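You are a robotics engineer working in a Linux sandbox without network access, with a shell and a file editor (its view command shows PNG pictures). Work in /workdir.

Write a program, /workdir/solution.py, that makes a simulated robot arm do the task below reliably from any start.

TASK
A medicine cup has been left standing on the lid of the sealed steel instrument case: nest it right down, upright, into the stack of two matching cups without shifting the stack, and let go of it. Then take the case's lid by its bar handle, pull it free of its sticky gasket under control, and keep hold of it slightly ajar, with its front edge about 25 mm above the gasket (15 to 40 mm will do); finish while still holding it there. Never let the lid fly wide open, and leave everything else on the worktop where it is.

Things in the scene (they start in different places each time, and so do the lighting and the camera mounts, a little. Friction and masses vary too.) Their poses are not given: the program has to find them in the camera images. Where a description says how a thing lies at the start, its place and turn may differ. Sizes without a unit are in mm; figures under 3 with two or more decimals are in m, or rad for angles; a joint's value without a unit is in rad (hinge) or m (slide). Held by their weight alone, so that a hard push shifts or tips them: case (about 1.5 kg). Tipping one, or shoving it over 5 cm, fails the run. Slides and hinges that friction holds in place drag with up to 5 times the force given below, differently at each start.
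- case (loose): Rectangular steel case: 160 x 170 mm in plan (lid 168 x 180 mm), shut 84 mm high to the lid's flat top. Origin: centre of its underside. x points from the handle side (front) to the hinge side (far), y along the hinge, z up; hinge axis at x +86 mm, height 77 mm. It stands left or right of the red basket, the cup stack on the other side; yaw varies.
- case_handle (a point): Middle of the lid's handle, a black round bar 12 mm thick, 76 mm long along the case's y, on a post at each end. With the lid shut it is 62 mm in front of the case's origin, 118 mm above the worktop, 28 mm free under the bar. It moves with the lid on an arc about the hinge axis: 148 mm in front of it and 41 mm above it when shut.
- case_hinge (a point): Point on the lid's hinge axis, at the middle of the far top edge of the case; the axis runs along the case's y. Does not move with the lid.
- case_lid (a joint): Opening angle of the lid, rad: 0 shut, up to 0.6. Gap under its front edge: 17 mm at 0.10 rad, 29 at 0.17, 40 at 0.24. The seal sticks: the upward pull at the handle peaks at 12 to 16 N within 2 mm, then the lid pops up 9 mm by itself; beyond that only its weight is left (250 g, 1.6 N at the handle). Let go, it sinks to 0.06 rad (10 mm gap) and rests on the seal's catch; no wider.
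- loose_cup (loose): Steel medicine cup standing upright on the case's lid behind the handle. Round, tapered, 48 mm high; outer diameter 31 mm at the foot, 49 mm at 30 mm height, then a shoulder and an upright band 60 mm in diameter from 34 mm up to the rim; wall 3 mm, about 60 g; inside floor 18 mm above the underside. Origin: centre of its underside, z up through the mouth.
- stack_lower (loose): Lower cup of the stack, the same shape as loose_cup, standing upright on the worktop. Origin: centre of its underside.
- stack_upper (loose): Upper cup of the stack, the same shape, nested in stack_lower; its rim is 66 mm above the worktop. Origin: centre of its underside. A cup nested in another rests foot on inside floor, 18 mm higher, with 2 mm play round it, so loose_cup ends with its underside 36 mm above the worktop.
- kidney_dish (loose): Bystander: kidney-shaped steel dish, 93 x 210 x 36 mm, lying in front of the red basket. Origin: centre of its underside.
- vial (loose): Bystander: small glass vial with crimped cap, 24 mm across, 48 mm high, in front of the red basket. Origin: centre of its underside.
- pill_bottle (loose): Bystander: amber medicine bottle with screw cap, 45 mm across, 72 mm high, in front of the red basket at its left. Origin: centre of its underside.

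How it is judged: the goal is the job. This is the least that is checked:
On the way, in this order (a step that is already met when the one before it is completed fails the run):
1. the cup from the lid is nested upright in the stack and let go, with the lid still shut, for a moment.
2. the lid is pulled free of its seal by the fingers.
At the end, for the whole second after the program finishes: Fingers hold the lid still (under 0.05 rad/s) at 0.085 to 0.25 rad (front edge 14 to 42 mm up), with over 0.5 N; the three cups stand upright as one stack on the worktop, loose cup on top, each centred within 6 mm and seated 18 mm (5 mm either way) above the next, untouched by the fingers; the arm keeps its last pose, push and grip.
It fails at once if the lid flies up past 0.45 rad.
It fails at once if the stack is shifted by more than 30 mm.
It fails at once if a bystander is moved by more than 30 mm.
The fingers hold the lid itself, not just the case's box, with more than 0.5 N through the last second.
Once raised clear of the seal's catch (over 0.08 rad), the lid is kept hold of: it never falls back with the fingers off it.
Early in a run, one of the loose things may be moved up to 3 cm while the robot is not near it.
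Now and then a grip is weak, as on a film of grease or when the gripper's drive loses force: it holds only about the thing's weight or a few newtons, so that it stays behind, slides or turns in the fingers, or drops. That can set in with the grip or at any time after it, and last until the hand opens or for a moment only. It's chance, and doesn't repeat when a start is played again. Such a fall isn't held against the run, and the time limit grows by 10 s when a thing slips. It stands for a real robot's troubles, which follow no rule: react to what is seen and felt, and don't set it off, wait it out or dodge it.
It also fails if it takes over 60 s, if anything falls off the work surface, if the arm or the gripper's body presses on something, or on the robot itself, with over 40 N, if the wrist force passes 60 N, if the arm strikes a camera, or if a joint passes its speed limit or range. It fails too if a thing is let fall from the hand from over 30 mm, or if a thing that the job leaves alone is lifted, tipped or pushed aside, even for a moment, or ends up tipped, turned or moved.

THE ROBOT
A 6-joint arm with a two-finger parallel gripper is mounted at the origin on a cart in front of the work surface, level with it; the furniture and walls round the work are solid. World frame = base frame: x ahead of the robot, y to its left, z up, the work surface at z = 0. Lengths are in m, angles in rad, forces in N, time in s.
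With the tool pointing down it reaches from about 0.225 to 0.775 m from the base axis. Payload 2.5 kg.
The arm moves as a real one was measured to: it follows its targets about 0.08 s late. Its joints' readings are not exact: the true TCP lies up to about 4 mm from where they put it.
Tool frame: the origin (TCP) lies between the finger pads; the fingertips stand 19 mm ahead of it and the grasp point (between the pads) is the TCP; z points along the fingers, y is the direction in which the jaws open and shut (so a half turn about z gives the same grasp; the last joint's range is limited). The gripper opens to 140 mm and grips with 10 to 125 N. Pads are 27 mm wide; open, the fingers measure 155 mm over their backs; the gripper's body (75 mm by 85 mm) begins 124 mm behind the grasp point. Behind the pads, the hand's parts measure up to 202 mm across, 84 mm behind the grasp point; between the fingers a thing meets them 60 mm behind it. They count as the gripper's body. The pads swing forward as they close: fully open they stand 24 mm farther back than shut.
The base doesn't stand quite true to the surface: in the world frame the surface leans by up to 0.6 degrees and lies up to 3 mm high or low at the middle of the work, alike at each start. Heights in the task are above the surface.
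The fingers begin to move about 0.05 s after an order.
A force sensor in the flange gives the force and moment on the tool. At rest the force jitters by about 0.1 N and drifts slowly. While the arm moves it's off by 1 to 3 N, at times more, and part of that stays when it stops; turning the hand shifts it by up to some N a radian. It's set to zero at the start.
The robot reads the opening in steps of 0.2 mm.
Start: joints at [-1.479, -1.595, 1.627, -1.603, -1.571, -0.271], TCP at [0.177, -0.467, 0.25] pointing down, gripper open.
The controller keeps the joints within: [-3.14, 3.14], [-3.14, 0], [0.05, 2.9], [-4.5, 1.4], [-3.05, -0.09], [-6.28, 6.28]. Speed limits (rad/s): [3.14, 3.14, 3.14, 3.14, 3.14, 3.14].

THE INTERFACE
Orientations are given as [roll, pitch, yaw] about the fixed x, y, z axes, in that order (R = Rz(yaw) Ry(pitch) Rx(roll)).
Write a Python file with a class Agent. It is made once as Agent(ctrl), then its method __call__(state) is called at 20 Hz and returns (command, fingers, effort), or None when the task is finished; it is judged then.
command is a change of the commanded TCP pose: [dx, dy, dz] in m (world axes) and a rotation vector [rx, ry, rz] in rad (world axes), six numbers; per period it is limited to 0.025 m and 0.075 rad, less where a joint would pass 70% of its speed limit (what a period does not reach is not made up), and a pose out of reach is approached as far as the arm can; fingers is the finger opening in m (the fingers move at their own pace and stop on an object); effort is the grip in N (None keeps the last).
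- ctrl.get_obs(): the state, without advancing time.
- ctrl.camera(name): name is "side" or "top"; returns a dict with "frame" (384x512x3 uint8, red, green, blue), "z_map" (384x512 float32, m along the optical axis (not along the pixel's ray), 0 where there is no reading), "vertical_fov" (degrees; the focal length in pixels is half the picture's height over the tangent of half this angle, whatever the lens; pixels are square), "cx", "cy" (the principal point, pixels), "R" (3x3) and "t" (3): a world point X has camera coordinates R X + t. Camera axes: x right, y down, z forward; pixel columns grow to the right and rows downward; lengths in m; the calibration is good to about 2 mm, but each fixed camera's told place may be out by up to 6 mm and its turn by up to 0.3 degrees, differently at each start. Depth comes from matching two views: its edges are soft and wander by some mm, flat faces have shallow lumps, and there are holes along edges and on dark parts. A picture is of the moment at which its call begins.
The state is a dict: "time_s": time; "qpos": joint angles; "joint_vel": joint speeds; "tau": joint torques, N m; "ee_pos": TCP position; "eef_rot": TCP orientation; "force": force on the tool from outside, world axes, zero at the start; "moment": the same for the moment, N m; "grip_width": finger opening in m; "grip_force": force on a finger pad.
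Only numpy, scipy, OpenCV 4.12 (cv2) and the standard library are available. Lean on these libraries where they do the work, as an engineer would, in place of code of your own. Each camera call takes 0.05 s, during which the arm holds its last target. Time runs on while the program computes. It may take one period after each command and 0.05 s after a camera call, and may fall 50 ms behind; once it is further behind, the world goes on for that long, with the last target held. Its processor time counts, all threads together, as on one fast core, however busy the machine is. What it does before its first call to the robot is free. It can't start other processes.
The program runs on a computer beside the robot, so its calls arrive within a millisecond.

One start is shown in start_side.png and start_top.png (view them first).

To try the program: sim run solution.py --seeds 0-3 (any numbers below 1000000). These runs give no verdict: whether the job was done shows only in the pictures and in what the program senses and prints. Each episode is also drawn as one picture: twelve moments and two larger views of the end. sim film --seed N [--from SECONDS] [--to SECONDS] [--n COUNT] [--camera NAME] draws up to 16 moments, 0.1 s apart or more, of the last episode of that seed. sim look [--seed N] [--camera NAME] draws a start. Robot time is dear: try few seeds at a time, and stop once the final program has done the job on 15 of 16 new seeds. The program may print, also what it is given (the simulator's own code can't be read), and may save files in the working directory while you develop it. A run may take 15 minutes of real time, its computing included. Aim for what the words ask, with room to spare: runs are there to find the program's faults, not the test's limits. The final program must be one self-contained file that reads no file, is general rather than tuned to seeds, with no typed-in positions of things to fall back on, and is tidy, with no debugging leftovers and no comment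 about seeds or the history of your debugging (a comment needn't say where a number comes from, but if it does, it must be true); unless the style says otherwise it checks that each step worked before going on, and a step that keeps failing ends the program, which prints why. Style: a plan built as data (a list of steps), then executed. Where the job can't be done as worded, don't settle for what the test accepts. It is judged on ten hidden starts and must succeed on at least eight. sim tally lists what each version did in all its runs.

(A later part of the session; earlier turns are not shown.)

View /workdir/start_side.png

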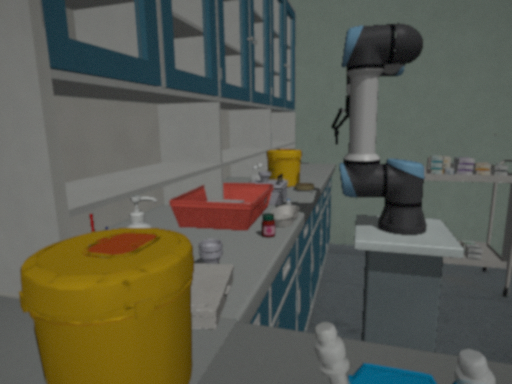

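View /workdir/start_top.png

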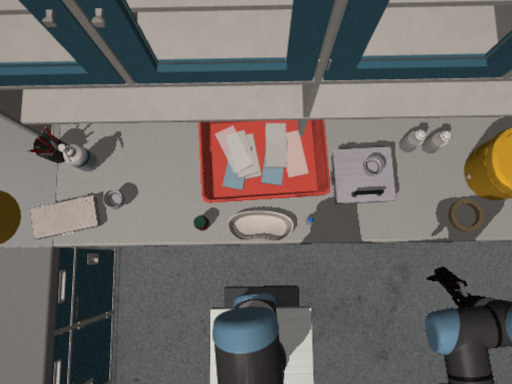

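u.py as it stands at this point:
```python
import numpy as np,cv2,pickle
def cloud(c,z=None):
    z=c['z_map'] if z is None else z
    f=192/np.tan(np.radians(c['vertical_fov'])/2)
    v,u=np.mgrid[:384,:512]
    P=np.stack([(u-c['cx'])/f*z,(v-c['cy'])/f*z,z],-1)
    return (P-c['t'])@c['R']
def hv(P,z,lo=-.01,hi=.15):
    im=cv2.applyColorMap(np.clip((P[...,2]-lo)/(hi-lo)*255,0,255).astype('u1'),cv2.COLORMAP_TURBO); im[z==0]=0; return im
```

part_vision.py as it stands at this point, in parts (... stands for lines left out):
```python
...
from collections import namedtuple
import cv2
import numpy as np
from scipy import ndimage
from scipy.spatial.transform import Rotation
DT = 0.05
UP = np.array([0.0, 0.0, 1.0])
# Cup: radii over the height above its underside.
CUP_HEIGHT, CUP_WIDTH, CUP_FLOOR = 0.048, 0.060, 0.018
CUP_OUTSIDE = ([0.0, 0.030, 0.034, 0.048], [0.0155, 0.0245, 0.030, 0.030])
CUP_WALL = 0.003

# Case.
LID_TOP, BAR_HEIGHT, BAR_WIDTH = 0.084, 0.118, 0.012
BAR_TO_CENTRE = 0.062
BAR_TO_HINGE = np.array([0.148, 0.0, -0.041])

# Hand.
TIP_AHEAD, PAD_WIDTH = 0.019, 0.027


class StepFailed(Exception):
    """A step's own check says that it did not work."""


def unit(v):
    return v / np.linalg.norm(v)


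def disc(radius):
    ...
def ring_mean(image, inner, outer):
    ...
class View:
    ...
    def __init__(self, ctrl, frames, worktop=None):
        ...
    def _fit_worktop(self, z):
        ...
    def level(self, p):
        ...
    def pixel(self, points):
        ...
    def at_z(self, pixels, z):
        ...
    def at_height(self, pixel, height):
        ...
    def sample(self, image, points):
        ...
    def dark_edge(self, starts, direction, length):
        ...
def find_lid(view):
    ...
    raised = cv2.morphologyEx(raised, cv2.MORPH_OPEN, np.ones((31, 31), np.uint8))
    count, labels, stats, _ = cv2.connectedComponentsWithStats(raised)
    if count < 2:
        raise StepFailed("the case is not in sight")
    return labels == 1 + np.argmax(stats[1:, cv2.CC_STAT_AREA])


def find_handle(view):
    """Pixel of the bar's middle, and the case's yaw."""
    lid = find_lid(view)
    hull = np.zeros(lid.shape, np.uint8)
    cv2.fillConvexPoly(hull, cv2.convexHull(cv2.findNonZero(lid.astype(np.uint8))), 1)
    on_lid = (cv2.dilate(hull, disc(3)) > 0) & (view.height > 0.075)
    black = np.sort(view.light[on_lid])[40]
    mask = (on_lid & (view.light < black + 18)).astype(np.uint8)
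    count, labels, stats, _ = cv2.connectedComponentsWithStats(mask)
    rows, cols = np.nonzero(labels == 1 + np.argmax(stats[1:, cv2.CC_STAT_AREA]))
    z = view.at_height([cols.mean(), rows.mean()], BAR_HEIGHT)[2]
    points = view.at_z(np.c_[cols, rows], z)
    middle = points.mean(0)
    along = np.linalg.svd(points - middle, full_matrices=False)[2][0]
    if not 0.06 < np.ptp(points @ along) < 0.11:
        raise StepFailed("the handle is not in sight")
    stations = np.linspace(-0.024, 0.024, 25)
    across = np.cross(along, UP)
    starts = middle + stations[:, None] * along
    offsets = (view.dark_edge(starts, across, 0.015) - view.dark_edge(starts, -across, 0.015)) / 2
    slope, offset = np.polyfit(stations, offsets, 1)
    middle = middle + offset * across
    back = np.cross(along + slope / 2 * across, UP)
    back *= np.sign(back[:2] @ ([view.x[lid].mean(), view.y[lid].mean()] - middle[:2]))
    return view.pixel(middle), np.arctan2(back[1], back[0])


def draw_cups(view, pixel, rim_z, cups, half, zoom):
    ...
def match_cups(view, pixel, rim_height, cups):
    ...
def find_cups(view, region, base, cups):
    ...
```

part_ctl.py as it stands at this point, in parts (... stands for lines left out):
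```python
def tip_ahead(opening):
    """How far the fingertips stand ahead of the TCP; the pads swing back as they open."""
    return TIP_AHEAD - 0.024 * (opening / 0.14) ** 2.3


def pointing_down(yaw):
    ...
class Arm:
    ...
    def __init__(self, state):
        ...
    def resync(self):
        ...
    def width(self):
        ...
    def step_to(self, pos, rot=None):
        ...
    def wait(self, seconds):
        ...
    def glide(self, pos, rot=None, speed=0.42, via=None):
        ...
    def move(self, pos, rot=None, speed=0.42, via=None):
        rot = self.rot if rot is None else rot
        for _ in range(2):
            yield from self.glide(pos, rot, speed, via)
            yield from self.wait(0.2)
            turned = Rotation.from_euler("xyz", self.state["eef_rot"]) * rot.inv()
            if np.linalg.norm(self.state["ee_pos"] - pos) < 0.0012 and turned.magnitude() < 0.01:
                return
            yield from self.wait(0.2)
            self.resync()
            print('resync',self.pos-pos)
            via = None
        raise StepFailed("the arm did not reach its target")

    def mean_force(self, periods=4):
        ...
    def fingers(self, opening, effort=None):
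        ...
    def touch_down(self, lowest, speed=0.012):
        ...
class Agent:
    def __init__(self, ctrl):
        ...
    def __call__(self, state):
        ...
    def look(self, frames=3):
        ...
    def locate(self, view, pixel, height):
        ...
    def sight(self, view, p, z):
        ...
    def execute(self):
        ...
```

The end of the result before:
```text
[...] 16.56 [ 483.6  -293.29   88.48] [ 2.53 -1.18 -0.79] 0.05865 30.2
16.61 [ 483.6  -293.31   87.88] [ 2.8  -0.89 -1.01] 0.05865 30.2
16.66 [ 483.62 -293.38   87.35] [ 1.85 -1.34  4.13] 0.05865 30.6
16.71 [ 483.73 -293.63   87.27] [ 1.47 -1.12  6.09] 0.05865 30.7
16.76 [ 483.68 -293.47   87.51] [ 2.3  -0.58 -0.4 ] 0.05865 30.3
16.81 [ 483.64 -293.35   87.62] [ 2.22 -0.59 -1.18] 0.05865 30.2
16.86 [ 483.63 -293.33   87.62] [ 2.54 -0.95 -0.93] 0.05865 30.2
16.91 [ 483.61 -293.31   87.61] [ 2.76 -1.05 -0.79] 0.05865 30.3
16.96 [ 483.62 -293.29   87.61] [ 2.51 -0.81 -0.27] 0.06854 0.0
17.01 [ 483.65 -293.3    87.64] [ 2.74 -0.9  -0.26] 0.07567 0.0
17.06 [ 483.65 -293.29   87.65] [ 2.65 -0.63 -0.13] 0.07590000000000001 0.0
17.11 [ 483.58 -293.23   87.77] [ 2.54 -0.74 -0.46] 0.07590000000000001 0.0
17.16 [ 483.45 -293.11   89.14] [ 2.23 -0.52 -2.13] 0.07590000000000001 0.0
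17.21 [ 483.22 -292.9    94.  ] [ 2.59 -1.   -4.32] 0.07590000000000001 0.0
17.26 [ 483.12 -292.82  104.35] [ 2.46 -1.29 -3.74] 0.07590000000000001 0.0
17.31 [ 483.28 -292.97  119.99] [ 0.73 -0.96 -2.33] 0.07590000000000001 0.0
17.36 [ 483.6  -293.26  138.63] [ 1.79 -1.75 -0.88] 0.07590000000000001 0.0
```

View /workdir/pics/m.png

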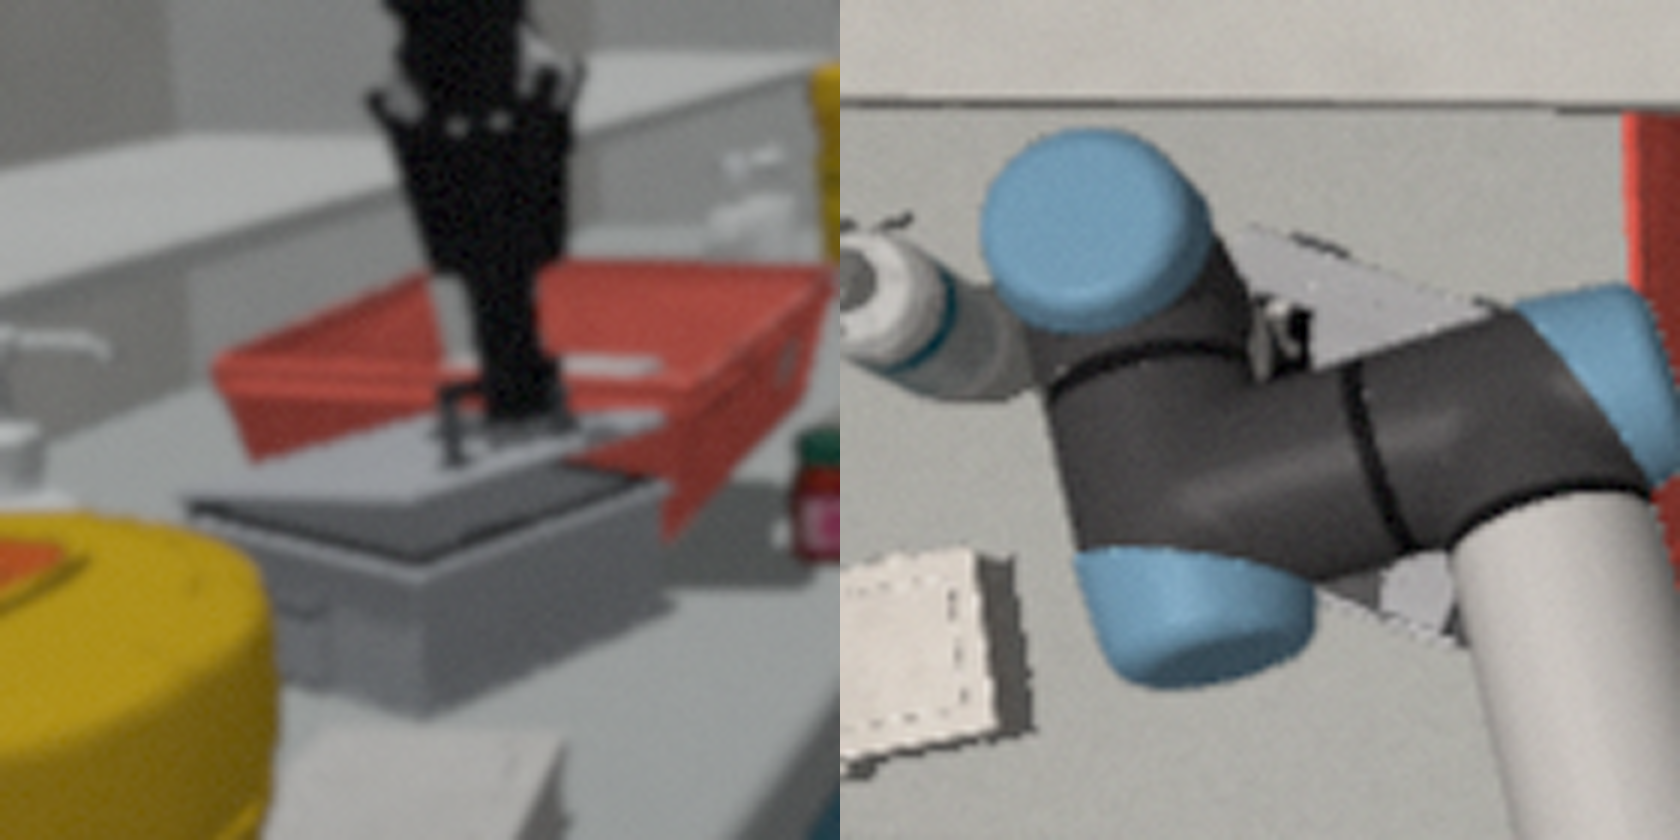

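```bash
cd /workdir; python3 -c "
from u import *
from part_vision import *
log,sh=pickle.load(open('data/r_0.5320.pkl','rb'))
np.set_printoptions(precision=2,suppress=True,linewidth=200)
F=Rotation.from_euler('z',np.radians(-19.5))
z=[s for s in log if 21.1<s['time_s']<21.35]
f0=np.mean([s['force'] for s in z],0);m0=np.mean([s['moment'] for s in z],0)
for s in log:
  if 21.2<s['time_s']<25.2:
    f=F.inv().apply(s['force']-f0);m=F.inv().apply(s['moment']-m0);zt=F.inv().apply(Rotation.from_euler('xyz',s['eef_rot']).apply([0,0,1]))
    mb=m-np.cross(zt*.221,f)
    print(round(s['time_s'],2),f,m,mb,round(mb[1]+.148*f[2]+.041*f[0],2))
T=[]
for n,st,c in sh[3:9]:
  f=192/np.tan(np.radians(c['vertical_fov'])/2);q=c['R']@st['ee_pos']+c['t'];u,v=q[:2]/q[2]*f+[c['cx'],c['cy']]
  U,V=int(u),int(v);im=cv2.resize(c['frame'][V-25:V+25,U-25:U+25,::-1],None,fx=12,fy=12,interpolation=cv2.INTER_CUBIC);T.append(im)
cv2.imwrite('pics/m.png',np.vstack([np.hstack(T[:3]),np.hstack(T[3:])]))
"
```

View /workdir/pics/m.png

```text
21.21 [-0.12  0.04 -0.04] [ 0.01  0.   -0.  ] [-0.   -0.02 -0.  ] -0.03
21.26 [0.07 0.03 0.08] [ 0. -0. -0.] [-0.01  0.01 -0.  ] 0.03
21.31 [-0.16 -0.01 -0.15] [-0. -0.  0.] [ 0.   -0.04  0.  ] -0.07
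21.36 [0.03 0.2  0.14] [ 0.   -0.01  0.  ] [-0.04  0.    0.  ] 0.02
21.41 [-0.46  0.38  0.41] [-0.  0. -0.] [-0.09 -0.1  -0.  ] -0.06
21.46 [-0.08  0.41 -0.11] [-0.01 -0.01  0.  ] [-0.1  -0.03  0.  ] -0.05
21.51 [-0.2   0.26  0.07] [-0.01 -0.01 -0.  ] [-0.06 -0.05 -0.  ] -0.05
21.56 [-0.01  0.18  0.24] [-0.01 -0.    0.  ] [-0.05 -0.    0.  ] 0.03
21.61 [-1.17 -0.65  1.15] [0.25 0.67 0.08] [0.39 0.41 0.08] 0.54
21.66 [-1.49  0.54  2.33] [0.12 0.57 0.08] [-0.    0.24  0.08] 0.53
21.71 [-1.48  0.5   2.22] [0.11 0.59 0.07] [0.   0.26 0.07] 0.53
21.76 [-1.62  0.47  2.43] [0.12 0.58 0.06] [0.01 0.22 0.06] 0.51
21.81 [-1.55  0.37  2.29] [0.12 0.59 0.08] [0.04 0.25 0.08] 0.53
21.86 [-1.37  0.21  2.31] [0.12 0.58 0.08] [0.08 0.28 0.08] 0.56
21.91 [-1.45  0.45  2.37] [0.12 0.58 0.08] [0.02 0.26 0.08] 0.55
21.96 [-1.03  0.94  1.05] [0.16 0.43 0.08] [-0.05  0.2   0.08] 0.32
22.01 [-0.53  1.36 -1.64] [0.34 0.2  0.08] [0.04 0.08 0.08] -0.18
22.06 [-0.4   1.61 -2.24] [0.45 0.14 0.07] [0.09 0.05 0.08] -0.3
22.11 [-0.35  1.37 -2.43] [0.43 0.18 0.07] [0.13 0.11 0.08] -0.26
22.16 [-0.72  1.66 -3.28] [0.49 0.17 0.08] [0.12 0.02 0.09] -0.5
22.21 [-0.13  1.94 -4.4 ] [0.58 0.11 0.06] [0.15 0.09 0.07] -0.57
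22.26 [-0.45  2.24 -4.93] [0.67 0.07 0.06] [ 0.18 -0.01  0.07] -0.76
22.31 [-0.28  2.1  -5.67] [0.57 0.04 0.08] [ 0.11 -0.    0.08] -0.85
22.36 [-0.58  2.27 -6.04] [0.54 0.01 0.08] [ 0.04 -0.09  0.09] -1.01
22.41 [-0.12  2.11 -6.71] [0.52 0.01 0.09] [0.05 0.01 0.1 ] -0.99
22.46 [-0.39  2.24 -6.97] [0.5  0.01 0.09] [ 0.   -0.05  0.1 ] -1.1
22.51 [-0.5   2.07 -6.87] [0.49 0.02 0.1 ] [ 0.03 -0.06  0.11] -1.09
22.56 [-0.19  1.47 -7.01] [0.47 0.04 0.09] [0.15 0.04 0.1 ] -1.01
22.61 [-1.    1.32 -6.64] [0.44 0.08 0.09] [ 0.15 -0.1   0.09] -1.12
22.66 [-0.77  1.14 -6.17] [0.39 0.13 0.1 ] [0.13 0.   0.11] -0.94
22.71 [-0.36  1.18 -5.33] [0.28 0.21 0.1 ] [0.02 0.17 0.1 ] -0.64
22.76 [-1.39  0.62 -3.73] [0.16 0.29 0.1 ] [0.02 0.01 0.11] -0.6
22.81 [-1.46  0.38 -2.49] [0.03 0.4  0.1 ] [-0.06  0.09  0.1 ] -0.34
22.86 [-1.22  0.37 -1.04] [-0.13  0.47  0.11] [-0.21  0.21  0.12] 0.0
22.91 [-1.91 -0.22  0.64] [-0.25  0.51  0.12] [-0.2   0.09  0.12] 0.1
22.96 [-2.08 -0.75  0.94] [-0.35  0.52  0.13] [-0.19  0.06  0.12] 0.11
23.01 [-1.86 -1.11  1.8 ] [-0.38  0.5   0.11] [-0.13  0.07  0.1 ] 0.26
23.06 [-1.47 -1.79  1.7 ] [-0.37  0.47  0.12] [0.03 0.13 0.1 ] 0.32
23.11 [-1.16 -1.4   1.14] [-0.34  0.4   0.13] [-0.03  0.13  0.11] 0.25
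23.16 [-1.36 -1.02  0.57] [-0.29  0.32  0.12] [-0.06  0.02  0.11] 0.05
23.21 [-1.22 -0.5  -0.38] [-0.2   0.25  0.11] [-0.09 -0.02  0.1 ] -0.12
23.26 [-1.06 -0.37 -1.03] [-0.11  0.17  0.11] [-0.03 -0.06  0.1 ] -0.25
23.31 [-0.93  0.25 -2.13] [-0.02  0.08  0.1 ] [-0.07 -0.1   0.1 ] -0.46
23.36 [-0.46  0.38 -2.78] [0.06 0.02 0.11] [-0.03 -0.05  0.12] -0.48
23.41 [-0.69  0.28 -2.8 ] [0.06 0.02 0.11] [ 0.   -0.1   0.11] -0.54
23.46 [-0.56  0.34 -2.46] [0.07 0.01 0.11] [-0.01 -0.08  0.12] -0.47
23.51 [-0.71  0.67 -2.7 ] [ 0.08 -0.    0.11] [-0.07 -0.12  0.12] -0.55
23.56 [-0.08  0.45 -2.74] [ 0.07 -0.03  0.11] [-0.03 -0.01  0.12] -0.42
23.61 [-0.2   0.08 -3.22] [ 0.07 -0.02  0.1 ] [ 0.05 -0.02  0.1 ] -0.51
23.66 [-0.52 -0.23 -3.14] [ 0.06 -0.04  0.1 ] [ 0.11 -0.11  0.09] -0.6
23.71 [-0.49 -0.29 -3.12] [ 0.09 -0.15  0.09] [ 0.15 -0.21  0.09] -0.7
23.76 [-0.02  0.29 -3.14] [ 0.11 -0.17  0.09] [ 0.04 -0.12  0.1 ] -0.59
23.81 [ 0.05  0.4  -3.39] [ 0.1  -0.14  0.09] [ 0.01 -0.07  0.1 ] -0.57
23.86 [-0.01  0.28 -3.55] [ 0.09 -0.11  0.1 ] [ 0.03 -0.05  0.11] -0.58
23.91 [ 0.08  0.23 -3.47] [ 0.12 -0.12  0.1 ] [ 0.07 -0.04  0.1 ] -0.55
23.96 [ 0.18  0.93 -3.75] [ 0.11 -0.12  0.1 ] [-0.1  -0.01  0.12] -0.56
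24.01 [-0.64  0.21 -3.54] [ 0.11 -0.14  0.1 ] [ 0.06 -0.21  0.1 ] -0.76
24.06 [-0.18  0.39 -4.35] [ 0.11 -0.16  0.1 ] [ 0.03 -0.1   0.11] -0.76
24.11 [ 0.05  0.87 -3.55] [ 0.12 -0.19  0.09] [-0.07 -0.1   0.11] -0.62
24.16 [ 0.03  0.56 -3.15] [ 0.13 -0.21  0.1 ] [ 0.   -0.13  0.11] -0.6
24.21 [ 0.17  0.44 -3.48] [ 0.12 -0.23  0.09] [ 0.03 -0.11  0.1 ] -0.62
24.26 [ 0.68  0.62 -3.56] [ 0.13 -0.25  0.1 ] [-0.   -0.01  0.11] -0.51
24.31 [ 0.26 -0.04 -3.46] [ 0.13 -0.26  0.09] [ 0.14 -0.11  0.09] -0.61
24.36 [ 0.07  0.24 -3.27] [ 0.14 -0.28  0.09] [ 0.08 -0.18  0.09] -0.66
24.41 [-0.11  0.2  -3.05] [ 0.12 -0.29  0.09] [ 0.08 -0.23  0.1 ] -0.68
24.46 [-0.42 -0.27 -3.43] [ 0.12 -0.29  0.08] [ 0.18 -0.29  0.08] -0.81
24.51 [-0.5   0.06 -3.18] [ 0.14 -0.29  0.09] [ 0.13 -0.31  0.09] -0.8
24.56 [-0.59  0.91 -3.14] [ 0.16 -0.31  0.09] [-0.04 -0.34  0.12] -0.83
24.61 [ 0.02  1.21 -3.09] [ 0.16 -0.34  0.09] [-0.1  -0.24  0.13] -0.69
24.66 [-1.13  1.03 -2.7 ] [ 0.11 -0.11  0.1 ] [-0.12 -0.27  0.13] -0.72
24.71 [-1.38  0.44 -2.96] [ 0.12 -0.1   0.11] [ 0.02 -0.31  0.13] -0.8
24.76 [-1.55  0.72 -3.11] [ 0.14 -0.22  0.1 ] [-0.02 -0.45  0.12] -0.98
24.81 [-1.15  0.76 -3.3 ] [ 0.19 -0.33  0.08] [ 0.03 -0.47  0.11] -1.01
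24.86 [-0.38  1.14 -3.41] [ 0.23 -0.4   0.07] [-0.02 -0.38  0.11] -0.9
24.91 [-0.85  0.91 -3.38] [ 0.23 -0.43  0.08] [ 0.02 -0.51  0.1 ] -1.04
24.96 [-0.9   0.94 -3.54] [ 0.24 -0.43  0.07] [ 0.03 -0.51  0.1 ] -1.07
25.01 [-0.95  0.96 -3.25] [ 0.23 -0.43  0.07] [ 0.02 -0.53  0.1 ] -1.05
25.06 [-0.52  0.9  -3.24] [ 0.24 -0.43  0.08] [ 0.04 -0.44  0.11] -0.94
25.11 [-0.66  0.93 -3.77] [ 0.23 -0.43  0.07] [ 0.03 -0.45  0.1 ] -1.03
25.16 [-0.52  0.79 -3.34] [ 0.23 -0.42  0.07] [ 0.06 -0.43  0.1 ] -0.94
```

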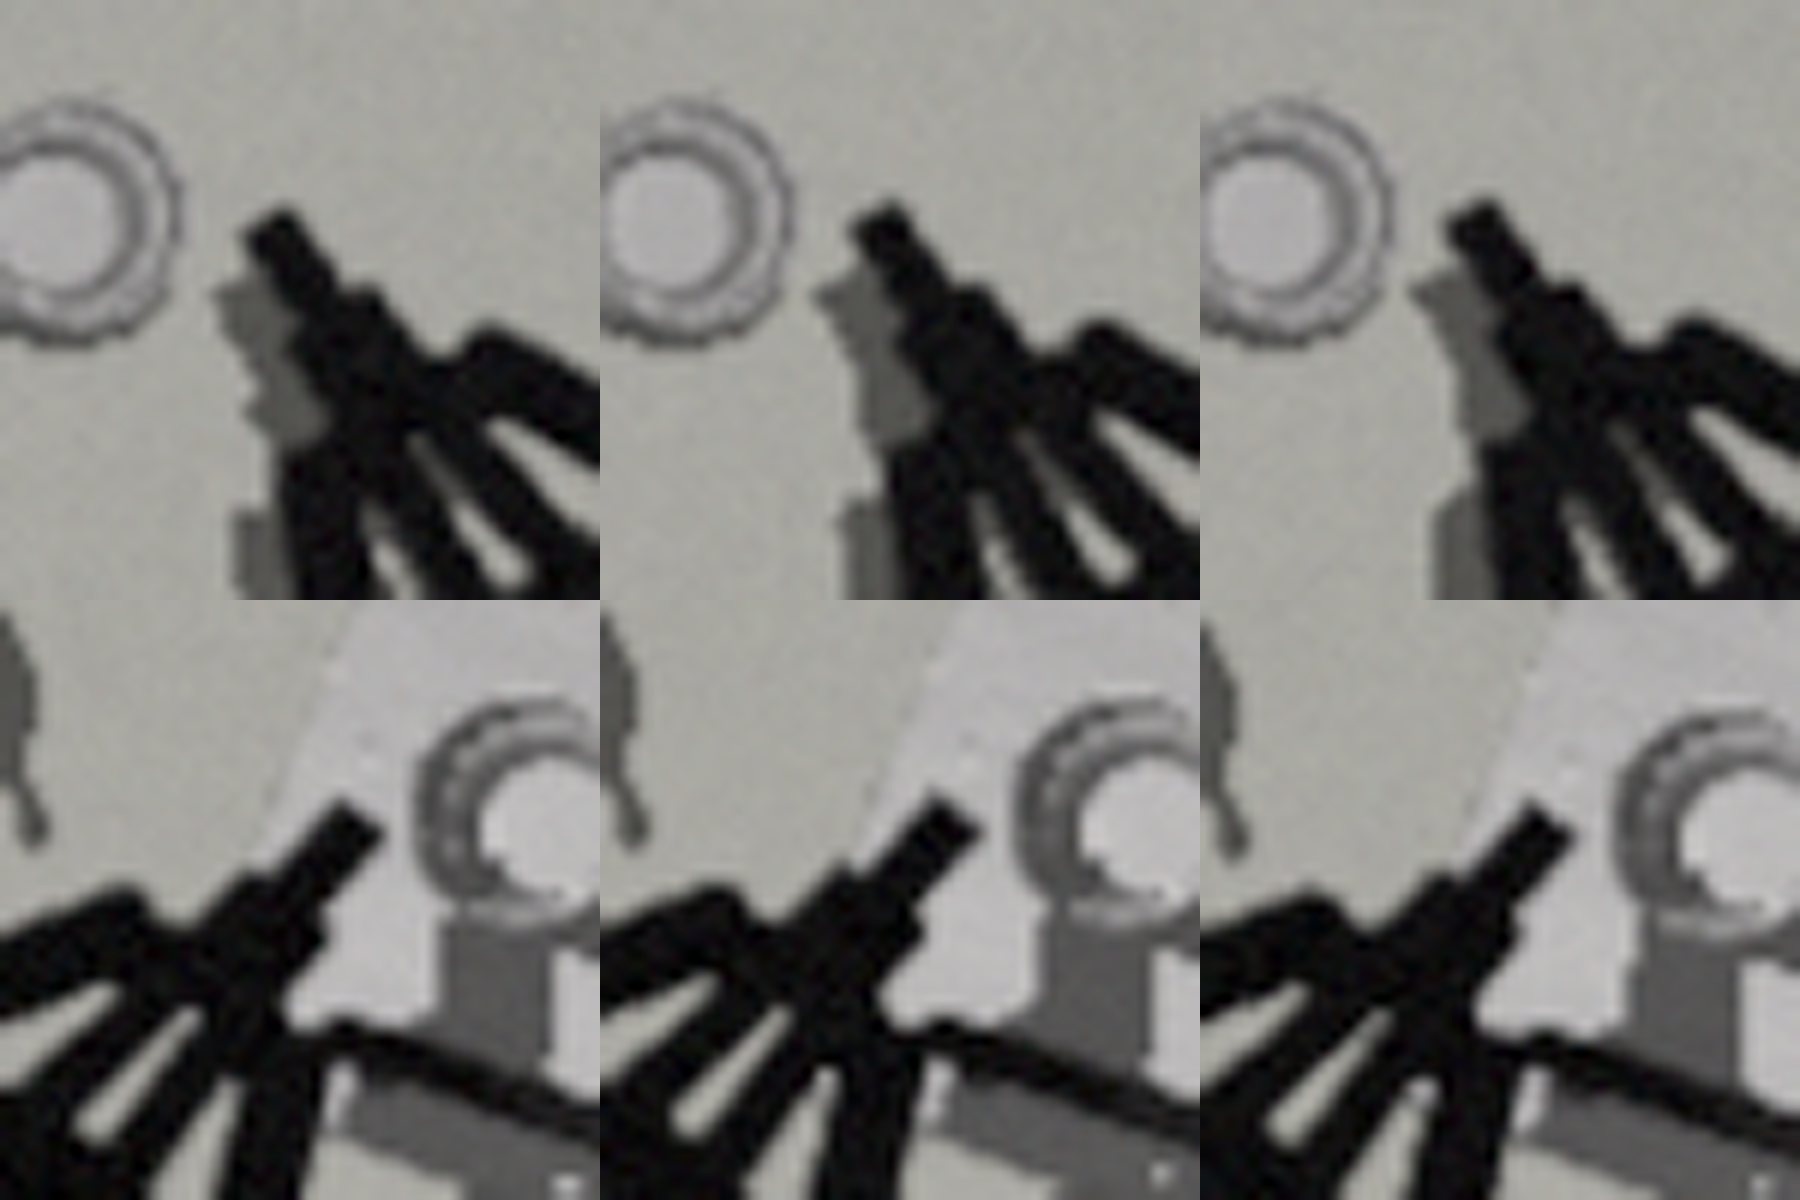

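```bash
cd /workdir; python3 - <<'E'
s=open('part_vision.py').read()
s+='''

def find_fingertips(view, expected, ahead, jaws):
    """Pixel of the shut fingertips' end, looked for round where it is expected."""
    out = unit(np.cross(jaws, expected - view.eye))
    out *= np.sign(out @ ahead)
    along, across = np.mgrid[-25:26, -25:26] * 0.001
    grid = expected + along[..., None] * out + across[..., None] * jaws
    light = view.sample(view.light, grid)
    labels, _ = ndimage.label(light < light.min() + 18)
    hand = labels == 1 + np.argmax(np.bincount(labels[0], minlength=2)[1:])
    inside = grid[hand & (along > along[hand].max() - 0.008)].mean(0)
    starts = inside - np.linspace(0.0, 0.008, 9)[:, None] * out
    left, right = view.dark_edge(starts, jaws, 0.02), view.dark_edge(starts, -jaws, 0.02)
    if not 0.009 < np.mean(left + right) < 0.018:
        raise StepFailed("the fingertips are not in sight")
    inside += np.mean(left - right) / 2 * jaws - 0.004 * out
    starts = inside + np.linspace(-0.003, 0.003, 5)[:, None] * jaws
    return view.pixel(inside + view.dark_edge(starts, out, 0.02).mean() * out)


def top_height(view, pixel):
    """Mean height over the mouth of the cup whose rim's centre is at the pixel."""
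    return ring_mean(view.height, 0, 6)[round(pixel[1]), round(pixel[0])]


def lid_angle(view, hinge, yaw, shut_height):
    """Opening angle of the lid, from how far the part of it in sight has risen."""
    dx, dy = view.x - hinge[0], view.y - hinge[1]
    forward = -dx * np.cos(yaw) - dy * np.sin(yaw)
    sideways = dy * np.cos(yaw) - dx * np.sin(yaw)
    risen = view.height - shut_height
    clear = cv2.erode(((view.light > 45) & (view.height < 0.15)).astype(np.uint8), disc(3)) > 0
    lid = clear & (forward > 0.06) & (forward < 0.15) & (np.abs(sideways) < 0.075)
    if lid.sum() < 100:
        raise StepFailed("the lid is hidden")
    return np.median(risen[lid] / forward[lid])
'''
s=s.replace('''BAR_TO_CENTRE = 0.062
BAR_TO_HINGE = np.array([0.148, 0.0, -0.041])
''','''BAR_TO_HINGE = np.array([0.148, 0.0, -0.041])
LID_LENGTH = 0.170              # from the hinge to the front edge
LID_CATCH = 0.06                # the angle at which the freed lid rests
LID_GOAL = 0.025 / LID_LENGTH
''').replace('''TIP_AHEAD, PAD_WIDTH = 0.019, 0.027
''','''TIP_AHEAD, PAD_WIDTH = 0.019, 0.027
CUP_BITE = 0.013                # fingertips below the rim: on the band, clear of the next cup
CUP_GRIP, BAR_GRIP = 30.0, 60.0
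BAR_LEAN = 0.55                 # leaves the lid in the camera's sight, a pad under the bar
TRAVEL_Z = 0.20
''')
s=s.replace('''def find_handle(view):
    """Pixel of the bar's middle, and the case's yaw."""''','''def find_handle(view, bar_height):
    """Pixel of the bar's middle, and the case's yaw."""''').replace("rows.mean()], BAR_HEIGHT)","rows.mean()], bar_height)")
open('part_vision.py','w').write(s)
E
cat > part_ctl.py <<'E'


def tip_ahead(opening):
    """How far the fingertips stand ahead of the TCP; the pads swing back as they open."""
    return TIP_AHEAD - 0.024 * (opening / 0.14) ** 2.3


def pointing_down(yaw):
    """Tool straight down; at yaw 0 the jaws open along the world's y."""
    return Rotation.from_euler("xyz", [np.pi, 0.0, yaw])


class Arm:
    """Motions, as generators that yield one command per period."""

    def __init__(self, state):
        self.state = state
        self.opening, self.effort = state["grip_width"], CUP_GRIP
        self.holding = None
        self.pos, self.rot = self.measured_pose()

    def measured_pose(self):
        return np.array(self.state["ee_pos"]), Rotation.from_euler("xyz", self.state["eef_rot"])

    def step_to(self, pos, rot=None):
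        """One period's command; fails when the thing held has left the fingers."""
        if self.holding and abs(self.state["grip_width"] - self.holding[1]) > 0.005:
            raise StepFailed(f"the {self.holding[0]} slipped")
        rot = self.rot if rot is None else rot
        command = np.r_[pos - self.pos, (rot * self.rot.inv()).as_rotvec()]
        self.pos, self.rot = np.array(pos), rot
        return command

    def wait(self, seconds):
        for _ in range(round(seconds / DT)):
            yield self.step_to(self.pos)

    def glide(self, pos, rot, speed, via):
        """Smooth start and stop along a line, or along a parabola through via."""
        start, first = self.pos, self.rot
        bend = np.zeros(3) if via is None else via - (start + pos) / 2
        turn = (rot * first.inv()).as_rotvec()
        s = np.linspace(0, 1, 101)[:, None]
        path = start + s * (pos - start) + 4 * s * (1 - s) * bend
        run = np.r_[0, np.cumsum(np.linalg.norm(np.diff(path, axis=0), axis=1) + 1e-9)]
        cruise = max(run[-1] / speed, np.linalg.norm(turn) / 1.2, 0.1)
        ramp = np.hanning(round(np.clip(cruise, 0.3, 0.45) / DT) + 2)[1:-1]
        pace = np.convolve(np.ones(int(np.ceil(cruise / DT))), ramp)
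        for done in np.cumsum(pace) / pace.sum():
            point = np.array([np.interp(done * run[-1], run, axis) for axis in path.T])
            yield self.step_to(point, Rotation.from_rotvec(done * turn) * first)

    def move(self, pos, rot=None, speed=0.4, via=None):
        """Go to a pose and come to rest there."""
        rot = self.rot if rot is None else rot
        for _ in range(3):
            yield from self.glide(pos, rot, speed, via)
            yield from self.wait(0.2)
            now, turned = self.measured_pose()
            if np.linalg.norm(now - pos) < 0.0012 and (turned * rot.inv()).magnitude() < 0.01:
                return
            yield from self.wait(0.2)
            self.pos, self.rot = self.measured_pose()
            via = None
        raise StepFailed("the arm did not reach its target")

    def travel(self, pos, rot, radius=0.55):
        """Go to a pose above the things, in an arc that keeps its distance from the base."""
        via = (self.pos + pos) / 2
        via[2] = max(via[2] + 0.01, TRAVEL_Z)
        if self.pos[1] * pos[1] < 0:
            via[:2] = radius * unit(via[:2])
        yield from self.move(pos, rot, via=via)

    def mean_force(self):
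        readings = []
        for _ in range(4):
            yield self.step_to(self.pos)
            readings.append(self.state["force"])
        return np.mean(readings, axis=0)

    def fingers(self, opening):
        """Order an opening and wait until the fingers stand still."""
        self.opening, self.holding = opening, None
        yield from self.wait(0.15)
        for _ in range(30):
            before = self.state["grip_width"]
            yield self.step_to(self.pos)
            if abs(self.state["grip_width"] - before) < 0.0003:
                return

    def grip(self, name, size, effort):
        """Shut the fingers on a thing and from then on watch that it stays there."""
        self.effort = effort
        yield from self.fingers(0.0)
        width = self.state["grip_width"]
        if not size - 0.006 < width < size + 0.003:
            raise StepFailed(f"the fingers stopped at {width * 1000:.0f} mm, not on the {name}")
        self.holding = name, width

    def touch_down(self, lowest, speed=0.012):
        """Sink until something pushes back; give the TCP's height there, or None."""
        zero = yield from self.mean_force()
        while self.pos[2] > lowest:
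            yield self.step_to(self.pos - speed * DT * UP)
            if self.state["force"][2] - zero[2] > 3.0:
                z = self.state["ee_pos"][2]
                yield self.step_to(np.r_[self.pos[:2], z + 0.0003])
                yield from self.wait(0.15)
                return z
        return None


class Job:
    """The steps of the job, and what is known of the scene."""

    def __init__(self, ctrl, arm):
        self.ctrl, self.arm = ctrl, arm
        self.home = arm.pos, arm.rot
        self.worktop = None
        self.shift = {}         # camera's error in plan, for each side of the basket
        self.rise = 0.0         # camera's error in height
        self.angle = 0.0        # of the lid

    def look(self, frames=3):
        return View(self.ctrl, frames, self.worktop)

    def locate(self, view, pixel, height):
        """The point at a pixel and a height above the worktop, in the arm's coordinates."""
        seen = view.at_height(pixel, height)
        return view.at_z(pixel, seen[2] + self.rise) + self.shift[np.sign(seen[1])]

    def survey(self):
        view = self.look()
        self.worktop = view.worktop
        lid = find_lid(view)
        self.side = np.sign(view.y[lid].mean())
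        self.shut_height = np.percentile(view.height[lid], 42)
        self.stack_side = view.in_reach & (view.y * self.side < 0)
        self.cup = view.at_height(find_cups(view, lid, LID_TOP, 1), LID_TOP + CUP_HEIGHT)
        self.stack = view.at_height(find_cups(view, self.stack_side, 0.0, 2),
                                    CUP_HEIGHT + CUP_FLOOR)
        yield from self.arm.wait(DT)

    def show_fingertips(self, rim, clearance):
        """Lean the shut hand into view beside a cup, and measure the camera's error there."""
        arm, side = self.arm, np.sign(rim[1])
        pos = rim + [-0.035, 0.035 * side, clearance]
        ahead = unit(np.array([0.625, -0.16 * side, -0.765]))
        jaws = unit(np.cross(ahead, self.look(1).eye - pos))
        face = np.cross(jaws, ahead)
        arm.opening = 0.0
        yield from arm.travel(pos, Rotation.from_matrix(np.c_[face, jaws, ahead]))
        errors = []
        for _ in range(2):
            view = self.look(1)
            tip = arm.state["ee_pos"] + TIP_AHEAD * ahead + PAD_WIDTH / 2 * face
            errors.append(tip - view.at_z(find_fingertips(view, tip, ahead, jaws), tip[2]))
            yield arm.step_to(arm.pos + [0.0015, 0.0015 * side, 0.0])
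            yield from arm.wait(0.2)
        if np.linalg.norm(errors[0] - errors[1]) > 0.002:
            raise StepFailed("two sightings of the fingertips disagree")
        self.shift[side] = np.mean(errors, axis=0)
        print('shift', side, (np.array(errors) * 1000).round(1).tolist())#DBG

    def calibrate_at_stack(self):
        yield from self.show_fingertips(self.stack, 0.085)

    def calibrate_at_case(self):
        yield from self.show_fingertips(self.cup, 0.055)

    def feel_lid(self):
        """Touch the lid on both sides of the cup: the band needs the height to 2 mm."""
        arm, rim_height = self.arm, LID_TOP + CUP_HEIGHT
        view = self.look()
        pixel = find_cups(view, find_lid(view), LID_TOP, 1)
        cup = self.locate(view, pixel, rim_height)
        self.cup_yaw = find_handle(view, BAR_HEIGHT)[1]
        arm.opening = 0.085
        yield from arm.move(cup + 0.045 * UP, pointing_down(self.cup_yaw))
        level = cup[2] - CUP_HEIGHT + tip_ahead(arm.opening)
        yield from arm.move(np.r_[cup[:2], level + 0.018], speed=0.2)
        z = yield from arm.touch_down(level - 0.018)
        if z is None:
            raise StepFailed("the lid was not felt")
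        self.rise += z - level
        self.cup = self.locate(view, pixel, rim_height)
        print('cup', self.cup.round(4), 'rise', round(self.rise, 4), 'yaw', round(self.cup_yaw, 2))#DBG

    def pick_cup(self):
        arm = self.arm
        yield from arm.move(self.cup + (tip_ahead(CUP_WIDTH) - CUP_BITE) * UP, speed=0.2)
        yield from arm.grip("cup", CUP_WIDTH, CUP_GRIP)
        yield from arm.move(np.r_[arm.pos[:2], TRAVEL_Z])

    def carry_cup(self):
        """Look for the stack afresh, and take the cup over to it, jaws along the basket."""
        arm = self.arm
        view = self.look()
        pixel = find_cups(view, self.stack_side, 0.0, 2)
        self.stack = self.locate(view, pixel, CUP_HEIGHT + CUP_FLOOR)
        self.stack_top = top_height(view, pixel)
        yield from arm.travel(np.r_[self.stack[:2], TRAVEL_Z - 0.03],
                              pointing_down(-self.side * np.pi / 2), radius=0.6)

    def seat_cup(self):
        arm = self.arm
        seat = self.stack + (CUP_FLOOR + tip_ahead(CUP_WIDTH) - CUP_BITE) * UP
        yield from arm.move(seat + 0.014 * UP, speed=0.1)
        z = yield from arm.touch_down(seat[2] - 0.008)
        print('seat', z and round((z - seat[2]) * 1000, 1))#DBG
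        if z is None:
            raise StepFailed("the cup met nothing at the stack")
        yield from arm.fingers(0.076)
        yield from arm.move(np.r_[arm.pos[:2], TRAVEL_Z - 0.02])

    def go_to_handle(self):
        """Find the handle, and wait with the leaning hand above it."""
        arm = self.arm
        view = self.look()
        arc = Rotation.from_euler("y", self.angle).apply(-BAR_TO_HINGE)
        height = BAR_HEIGHT + BAR_TO_HINGE[2] + arc[2]
        pixel, self.yaw = find_handle(view, height)
        frame = Rotation.from_euler("z", self.yaw)
        self.bar = self.locate(view, pixel, height)
        self.hinge, self.axis = self.bar - frame.apply(arc), frame.apply([0.0, 1.0, 0.0])
        self.hinge_seen = view.at_height(pixel, height) - frame.apply(arc)
        lean = Rotation.from_euler("y", self.angle - BAR_LEAN)
        rot = frame * lean * pointing_down(-self.side * np.pi / 2)
        arm.opening = 0.032
        print('bar', self.bar.round(4), round(self.yaw, 3), 'angle', lid_angle(view, self.hinge_seen, self.yaw, self.shut_height).round(3))#DBG
        yield from arm.travel(self.bar - rot.apply([0.0, 0.0, 0.075]), rot)

    def check_stack(self):
        view = self.look()
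        pixel = find_cups(view, self.stack_side, 0.0, 3)
        grown = top_height(view, pixel) - self.stack_top
        off = self.locate(view, pixel, CUP_HEIGHT + 2 * CUP_FLOOR) - self.stack
        print('stack', self.stack.round(4), 'off', (off[:2] * 1000).round(1), 'grown', round(grown * 1000, 1))#DBG
        if abs(grown - CUP_FLOOR) > 0.006 or np.hypot(*off[:2]) > 0.01:
            raise StepFailed("the cup does not sit in the stack")
        yield from self.arm.wait(DT)

    def grip_handle(self):
        arm = self.arm
        yield from arm.move(self.bar - arm.rot.apply([0.0, 0.0, 0.001]), speed=0.15)
        self.unloaded = yield from arm.mean_force()
        yield from arm.grip("handle", BAR_WIDTH, BAR_GRIP)
        print('grip', (arm.state['force'] - self.unloaded).round(1), arm.state['grip_width'])#DBG

    def swing_lid(self, goal, rate):
        """Turn the hand about the hinge; give the upward pull felt in each period."""
        arm, pulls = self.arm, []
        steps = max(1, round(abs(goal - self.angle) / rate / DT))
        change = (goal - self.angle) / steps
        turn = Rotation.from_rotvec(change * self.axis)
        for _ in range(steps):
            command = arm.step_to(self.hinge + turn.apply(arm.pos - self.hinge), turn * arm.rot)
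            self.angle += change
            yield command
            force = arm.state["force"] - self.unloaded
            if np.linalg.norm(force) > 30.0:
                raise StepFailed("the lid resists too much")
            pulls.append(-force[2])
        print('pulls', np.round(pulls, 1).tolist(), force.round(1))#DBG
        return pulls

    def break_seal(self):
        """Pull slowly as far as the catch: the pull must peak and fall away."""
        if self.angle < LID_CATCH:
            pulls = yield from self.swing_lid(LID_CATCH + 0.01, 0.035)
            if np.max(np.maximum.accumulate(pulls) - pulls) < 3.0:
                raise StepFailed("the seal has not let go")

    def raise_lid(self):
        yield from self.swing_lid(LID_GOAL, 0.1)
        yield from self.arm.wait(0.3)
        seen = lid_angle(self.look(), self.hinge_seen, self.yaw, self.shut_height)
        load = (yield from self.arm.mean_force()) - self.unloaded
        print(f"the lid is held {seen * LID_LENGTH * 1000:.0f} mm ajar")
        print('load', load.round(1), self.arm.state['grip_force'])#DBG
        if abs(seen - LID_GOAL) > 0.035:
            raise StepFailed("the lid has not followed the hand")

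    def back_off(self):
        """Let go, rise, and clear the camera's view of the worktop."""
        arm = self.arm
        yield from arm.fingers(min(arm.state["grip_width"] + 0.02, 0.14))
        yield from arm.move(arm.pos - arm.rot.apply([0.0, 0.0, 0.05]), speed=0.2)
        yield from arm.move(np.r_[arm.pos[:2], max(arm.pos[2], TRAVEL_Z)])
        yield from arm.travel(*self.home, radius=0.5)


Step = namedtuple("Step", "name action undo back_to", defaults=(None, None))
TRIES = 3

PLAN = [
    Step("survey", Job.survey),
    Step("calibrate at the stack", Job.calibrate_at_stack),
    Step("calibrate at the case", Job.calibrate_at_case),
    Step("feel the lid", Job.feel_lid, Job.back_off, "calibrate at the case"),
    Step("pick up the cup", Job.pick_cup, Job.back_off, "calibrate at the case"),
    Step("carry the cup", Job.carry_cup, Job.back_off, "calibrate at the case"),
    Step("seat the cup", Job.seat_cup, Job.back_off, "calibrate at the case"),
    Step("go to the handle", Job.go_to_handle),
    Step("check the stack", Job.check_stack),
    Step("grip the handle", Job.grip_handle),
    Step("break the seal", Job.break_seal),
    Step("raise the lid", Job.raise_lid),
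]


def execute(plan, job):
    """Run the steps in order. After a failure, undo and go back as the step says."""
    names = [step.name for step in plan]
    failures = dict.fromkeys(names, 0)
    index = 0
    while index < len(plan):
        step = plan[index]
        try:
            yield from step.action(job)
            index += 1
        except StepFailed as why:
            print(f"{job.arm.state['time_s']:.1f} s, {step.name}: {why}")
            failures[step.name] += 1
            if failures[step.name] == TRIES or step.name in names[-4:]:
                print(f"giving up: '{step.name}' keeps failing")
                return
            if step.undo:
                yield from step.undo(job)
            index = names.index(step.back_to or step.name)
    print("done")


class Agent:
    def __init__(self, ctrl):
        self.ctrl = ctrl
        self.arm = self.commands = None

    def __call__(self, state):
        if self.arm is None:
            self.arm = Arm(state)
            self.commands = execute(PLAN, Job(self.ctrl, self.arm))
        self.arm.state = state
        command = next(self.commands, None)
        return None if command is None else (command, self.arm.opening, self.arm.effort)
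E
cat part_vision.py part_ctl.py dev_tail.py > dev.py; sim run dev.py --seeds 1-4
```

```text
seed 1: ran (27.55 s, 0.05 s of it while the program computed)
  peaks (forces smoothed over 0.04 s; joint_speed as a share of its limit): {'wrist_N': 10.25, 'joint_speed': 0.62}
  printed:
    shift 1.0 [[4.0, -10.5, -0.0], [4.4, -10.6, -0.0]]
    shift -1.0 [[3.5, -4.7, 0.0], [3.7, -4.7, 0.0]]
    cup [ 0.482  -0.3397  0.1322] rise 0.0033 yaw 0.24
    seat -1.8
    bar [ 0.3972 -0.3437  0.1186] 0.252 angle -0.001
    stack [0.5708 0.236  0.0705] off [ 0.6 -3.4] grown 16.6
    grip [ 0.3 -1.  -1.9] 0.00851
    pulls [2.8, 3.2, 3.5, 4.5, 5.3, 5.6, 5.7, 6.1, 6.2, 6.0, 5.7, 5.7, 4.8, 4.0, 2.6, 1.4, 0.3, -0.6, -1.7, -2.3, -2.8, -2.6, -2.1, -1.8, -0.9, -0.2, 0.6, 1.0, 1.6, 1.6, 1.5, 2.3, 1.8, 2.3, 2.5, 2.3, 2.3, 2.0, 2.4, 2.2] [ 0.5 -1.1 -2.2]
    pulls [2.1, 2.7, 2.8, 2.4, 2.3, 2.1, 1.9, 1.7, 1.8, 1.8, 2.4, 2.0, 2.2, 2.7, 3.2] [ 2.  -3.3 -3.2]
    the lid is held 28 mm ajar
    load [ 2.3 -2.7 -1.8] 59.43564064800739
    done
    /workdir/data/r_0.4984.pkl
seed 2: ran (25.05 s, 0.1 s of it while the program computed)
  peaks (forces smoothed over 0.04 s; joint_speed as a share of its limit): {'wrist_N': 2.19, 'joint_speed': 0.57}
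  printed:
    shift -1.0 [[-5.8, 2.3, 0.0], [-6.0, 2.5, -0.0]]
    shift 1.0 [[-4.4, -6.4, 0.0], [-4.2, -6.6, -0.0]]
    6.4 s, feel the lid: the handle is not in sight
    shift 1.0 [[-4.4, -6.5, -0.0], [-4.4, -6.5, -0.0]]
    14.9 s, feel the lid: the handle is not in sight
    shift 1.0 [[-4.4, -6.4, -0.0], [-4.5, -6.4, -0.0]]
    23.5 s, feel the lid: the handle is not in sight
    giving up: 'feel the lid' keeps failing
    /workdir/data/r_0.5163.pkl
seed 3: ran (28.1 s)
  peaks (forces smoothed over 0.04 s; joint_speed as a share of its limit): {'wrist_N': 7.92, 'joint_speed': 0.58}
  printed:
    shift 1.0 [[0.5, 0.1, -0.0], [1.1, 0.1, -0.0]]
    shift -1.0 [[-2.5, 8.3, 0.0], [-2.4, 8.1, -0.0]]
    cup [ 0.5219 -0.3621  0.1319] rise -0.0057 yaw 0.09
    seat 2.9
    bar [ 0.444  -0.3795  0.1185] 0.086 angle -0.002
    stack [0.5294 0.2468 0.0662] off [ 1.5 -2.9] grown 17.4
    grip [ 0.2 -1.1 -1.7] 0.00851
    pulls [2.3, 2.7, 3.8, 4.1, 5.1, 5.3, 5.7, 6.1, 6.2, 6.2, 5.8, 5.4, 5.5, 4.5, 3.6, 2.8, 1.3, -0.2, -1.6, -2.3, -2.7, -2.7, -2.6, -1.9, -1.9, -0.6, 0.0, 1.1, 2.2, 2.4, 2.2, 2.1, 2.2, 2.1, 2.0, 2.0, 2.0, 2.4, 2.2, 2.3] [ 0.6 -1.5 -2.3]
    pulls [2.7, 2.3, 2.9, 2.6, 2.9, 2.5, 2.5, 2.6, 2.2, 2.3, 2.2, 3.0, 3.3, 3.1, 3.2] [ 1.4 -1.7 -3.2]
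    the lid is held 27 mm ajar
    load [ 1.3 -2.2 -2.3] 59.58589285612106
    done
    /workdir/data/r_0.5129.pkl
seed 4: ran (26.95 s, 0.05 s of it while the program computed)
  peaks (forces smoothed over 0.04 s; joint_speed as a share of its limit): {'wrist_N': 11.33, 'joint_speed': 0.56}
  printed:
    shift -1.0 [[7.0, -0.5, -0.0], [7.2, -0.3, 0.0]]
    shift 1.0 [[5.0, -3.8, -0.0], [5.2, -3.7, 0.0]]
    cup [0.534  0.3529 0.135 ] rise 0.0125 yaw -0.06
    seat 1.3
    bar [0.4495 0.326  0.1218] -0.069 angle 0.003
    stack [ 0.6026 -0.3577  0.0644] off [1.3 3.9] grown 17.5
    grip [ 0.1  0.3 -1.6] 0.00851
    pulls [2.1, 2.7, 3.6, 3.9, 5.2, 5.4, 5.9, 6.4, 6.9, 6.8, 6.9, 6.6, 7.0, 6.0, 5.4, 3.8, 1.6, 0.2, -1.5, -2.2, -2.9, -2.5, -1.9, -1.0, -0.7, 0.4, 1.6, 2.6, 3.4, 3.0, 3.0, 2.6, 2.9, 3.3, 3.1, 3.1, 3.2, 3.3, 3.3, 3.5] [ 2.4  0.4 -3.5]
    pulls [3.3, 3.2, 3.8, 3.4, 3.7, 4.1, 3.7, 3.7, 3.3, 3.0, 3.5, 3.3, 3.1, 3.7, 3.7] [ 2.1  0.2 -3.7]
    the lid is held 27 mm ajar
    load [ 2.6  0.3 -2.8] 59.35656376183033
    done
    /workdir/data/r_0.5353.pkl
seed 1 drawn, picture: /workdir/pics/film_16_1.png
seed 2 drawn, picture: /workdir/pics/film_16_2.png
seed 3 drawn, picture: /workdir/pics/film_16_3.png
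seed 4 drawn, picture: /workdir/pics/film_16_4.png
4 run
```

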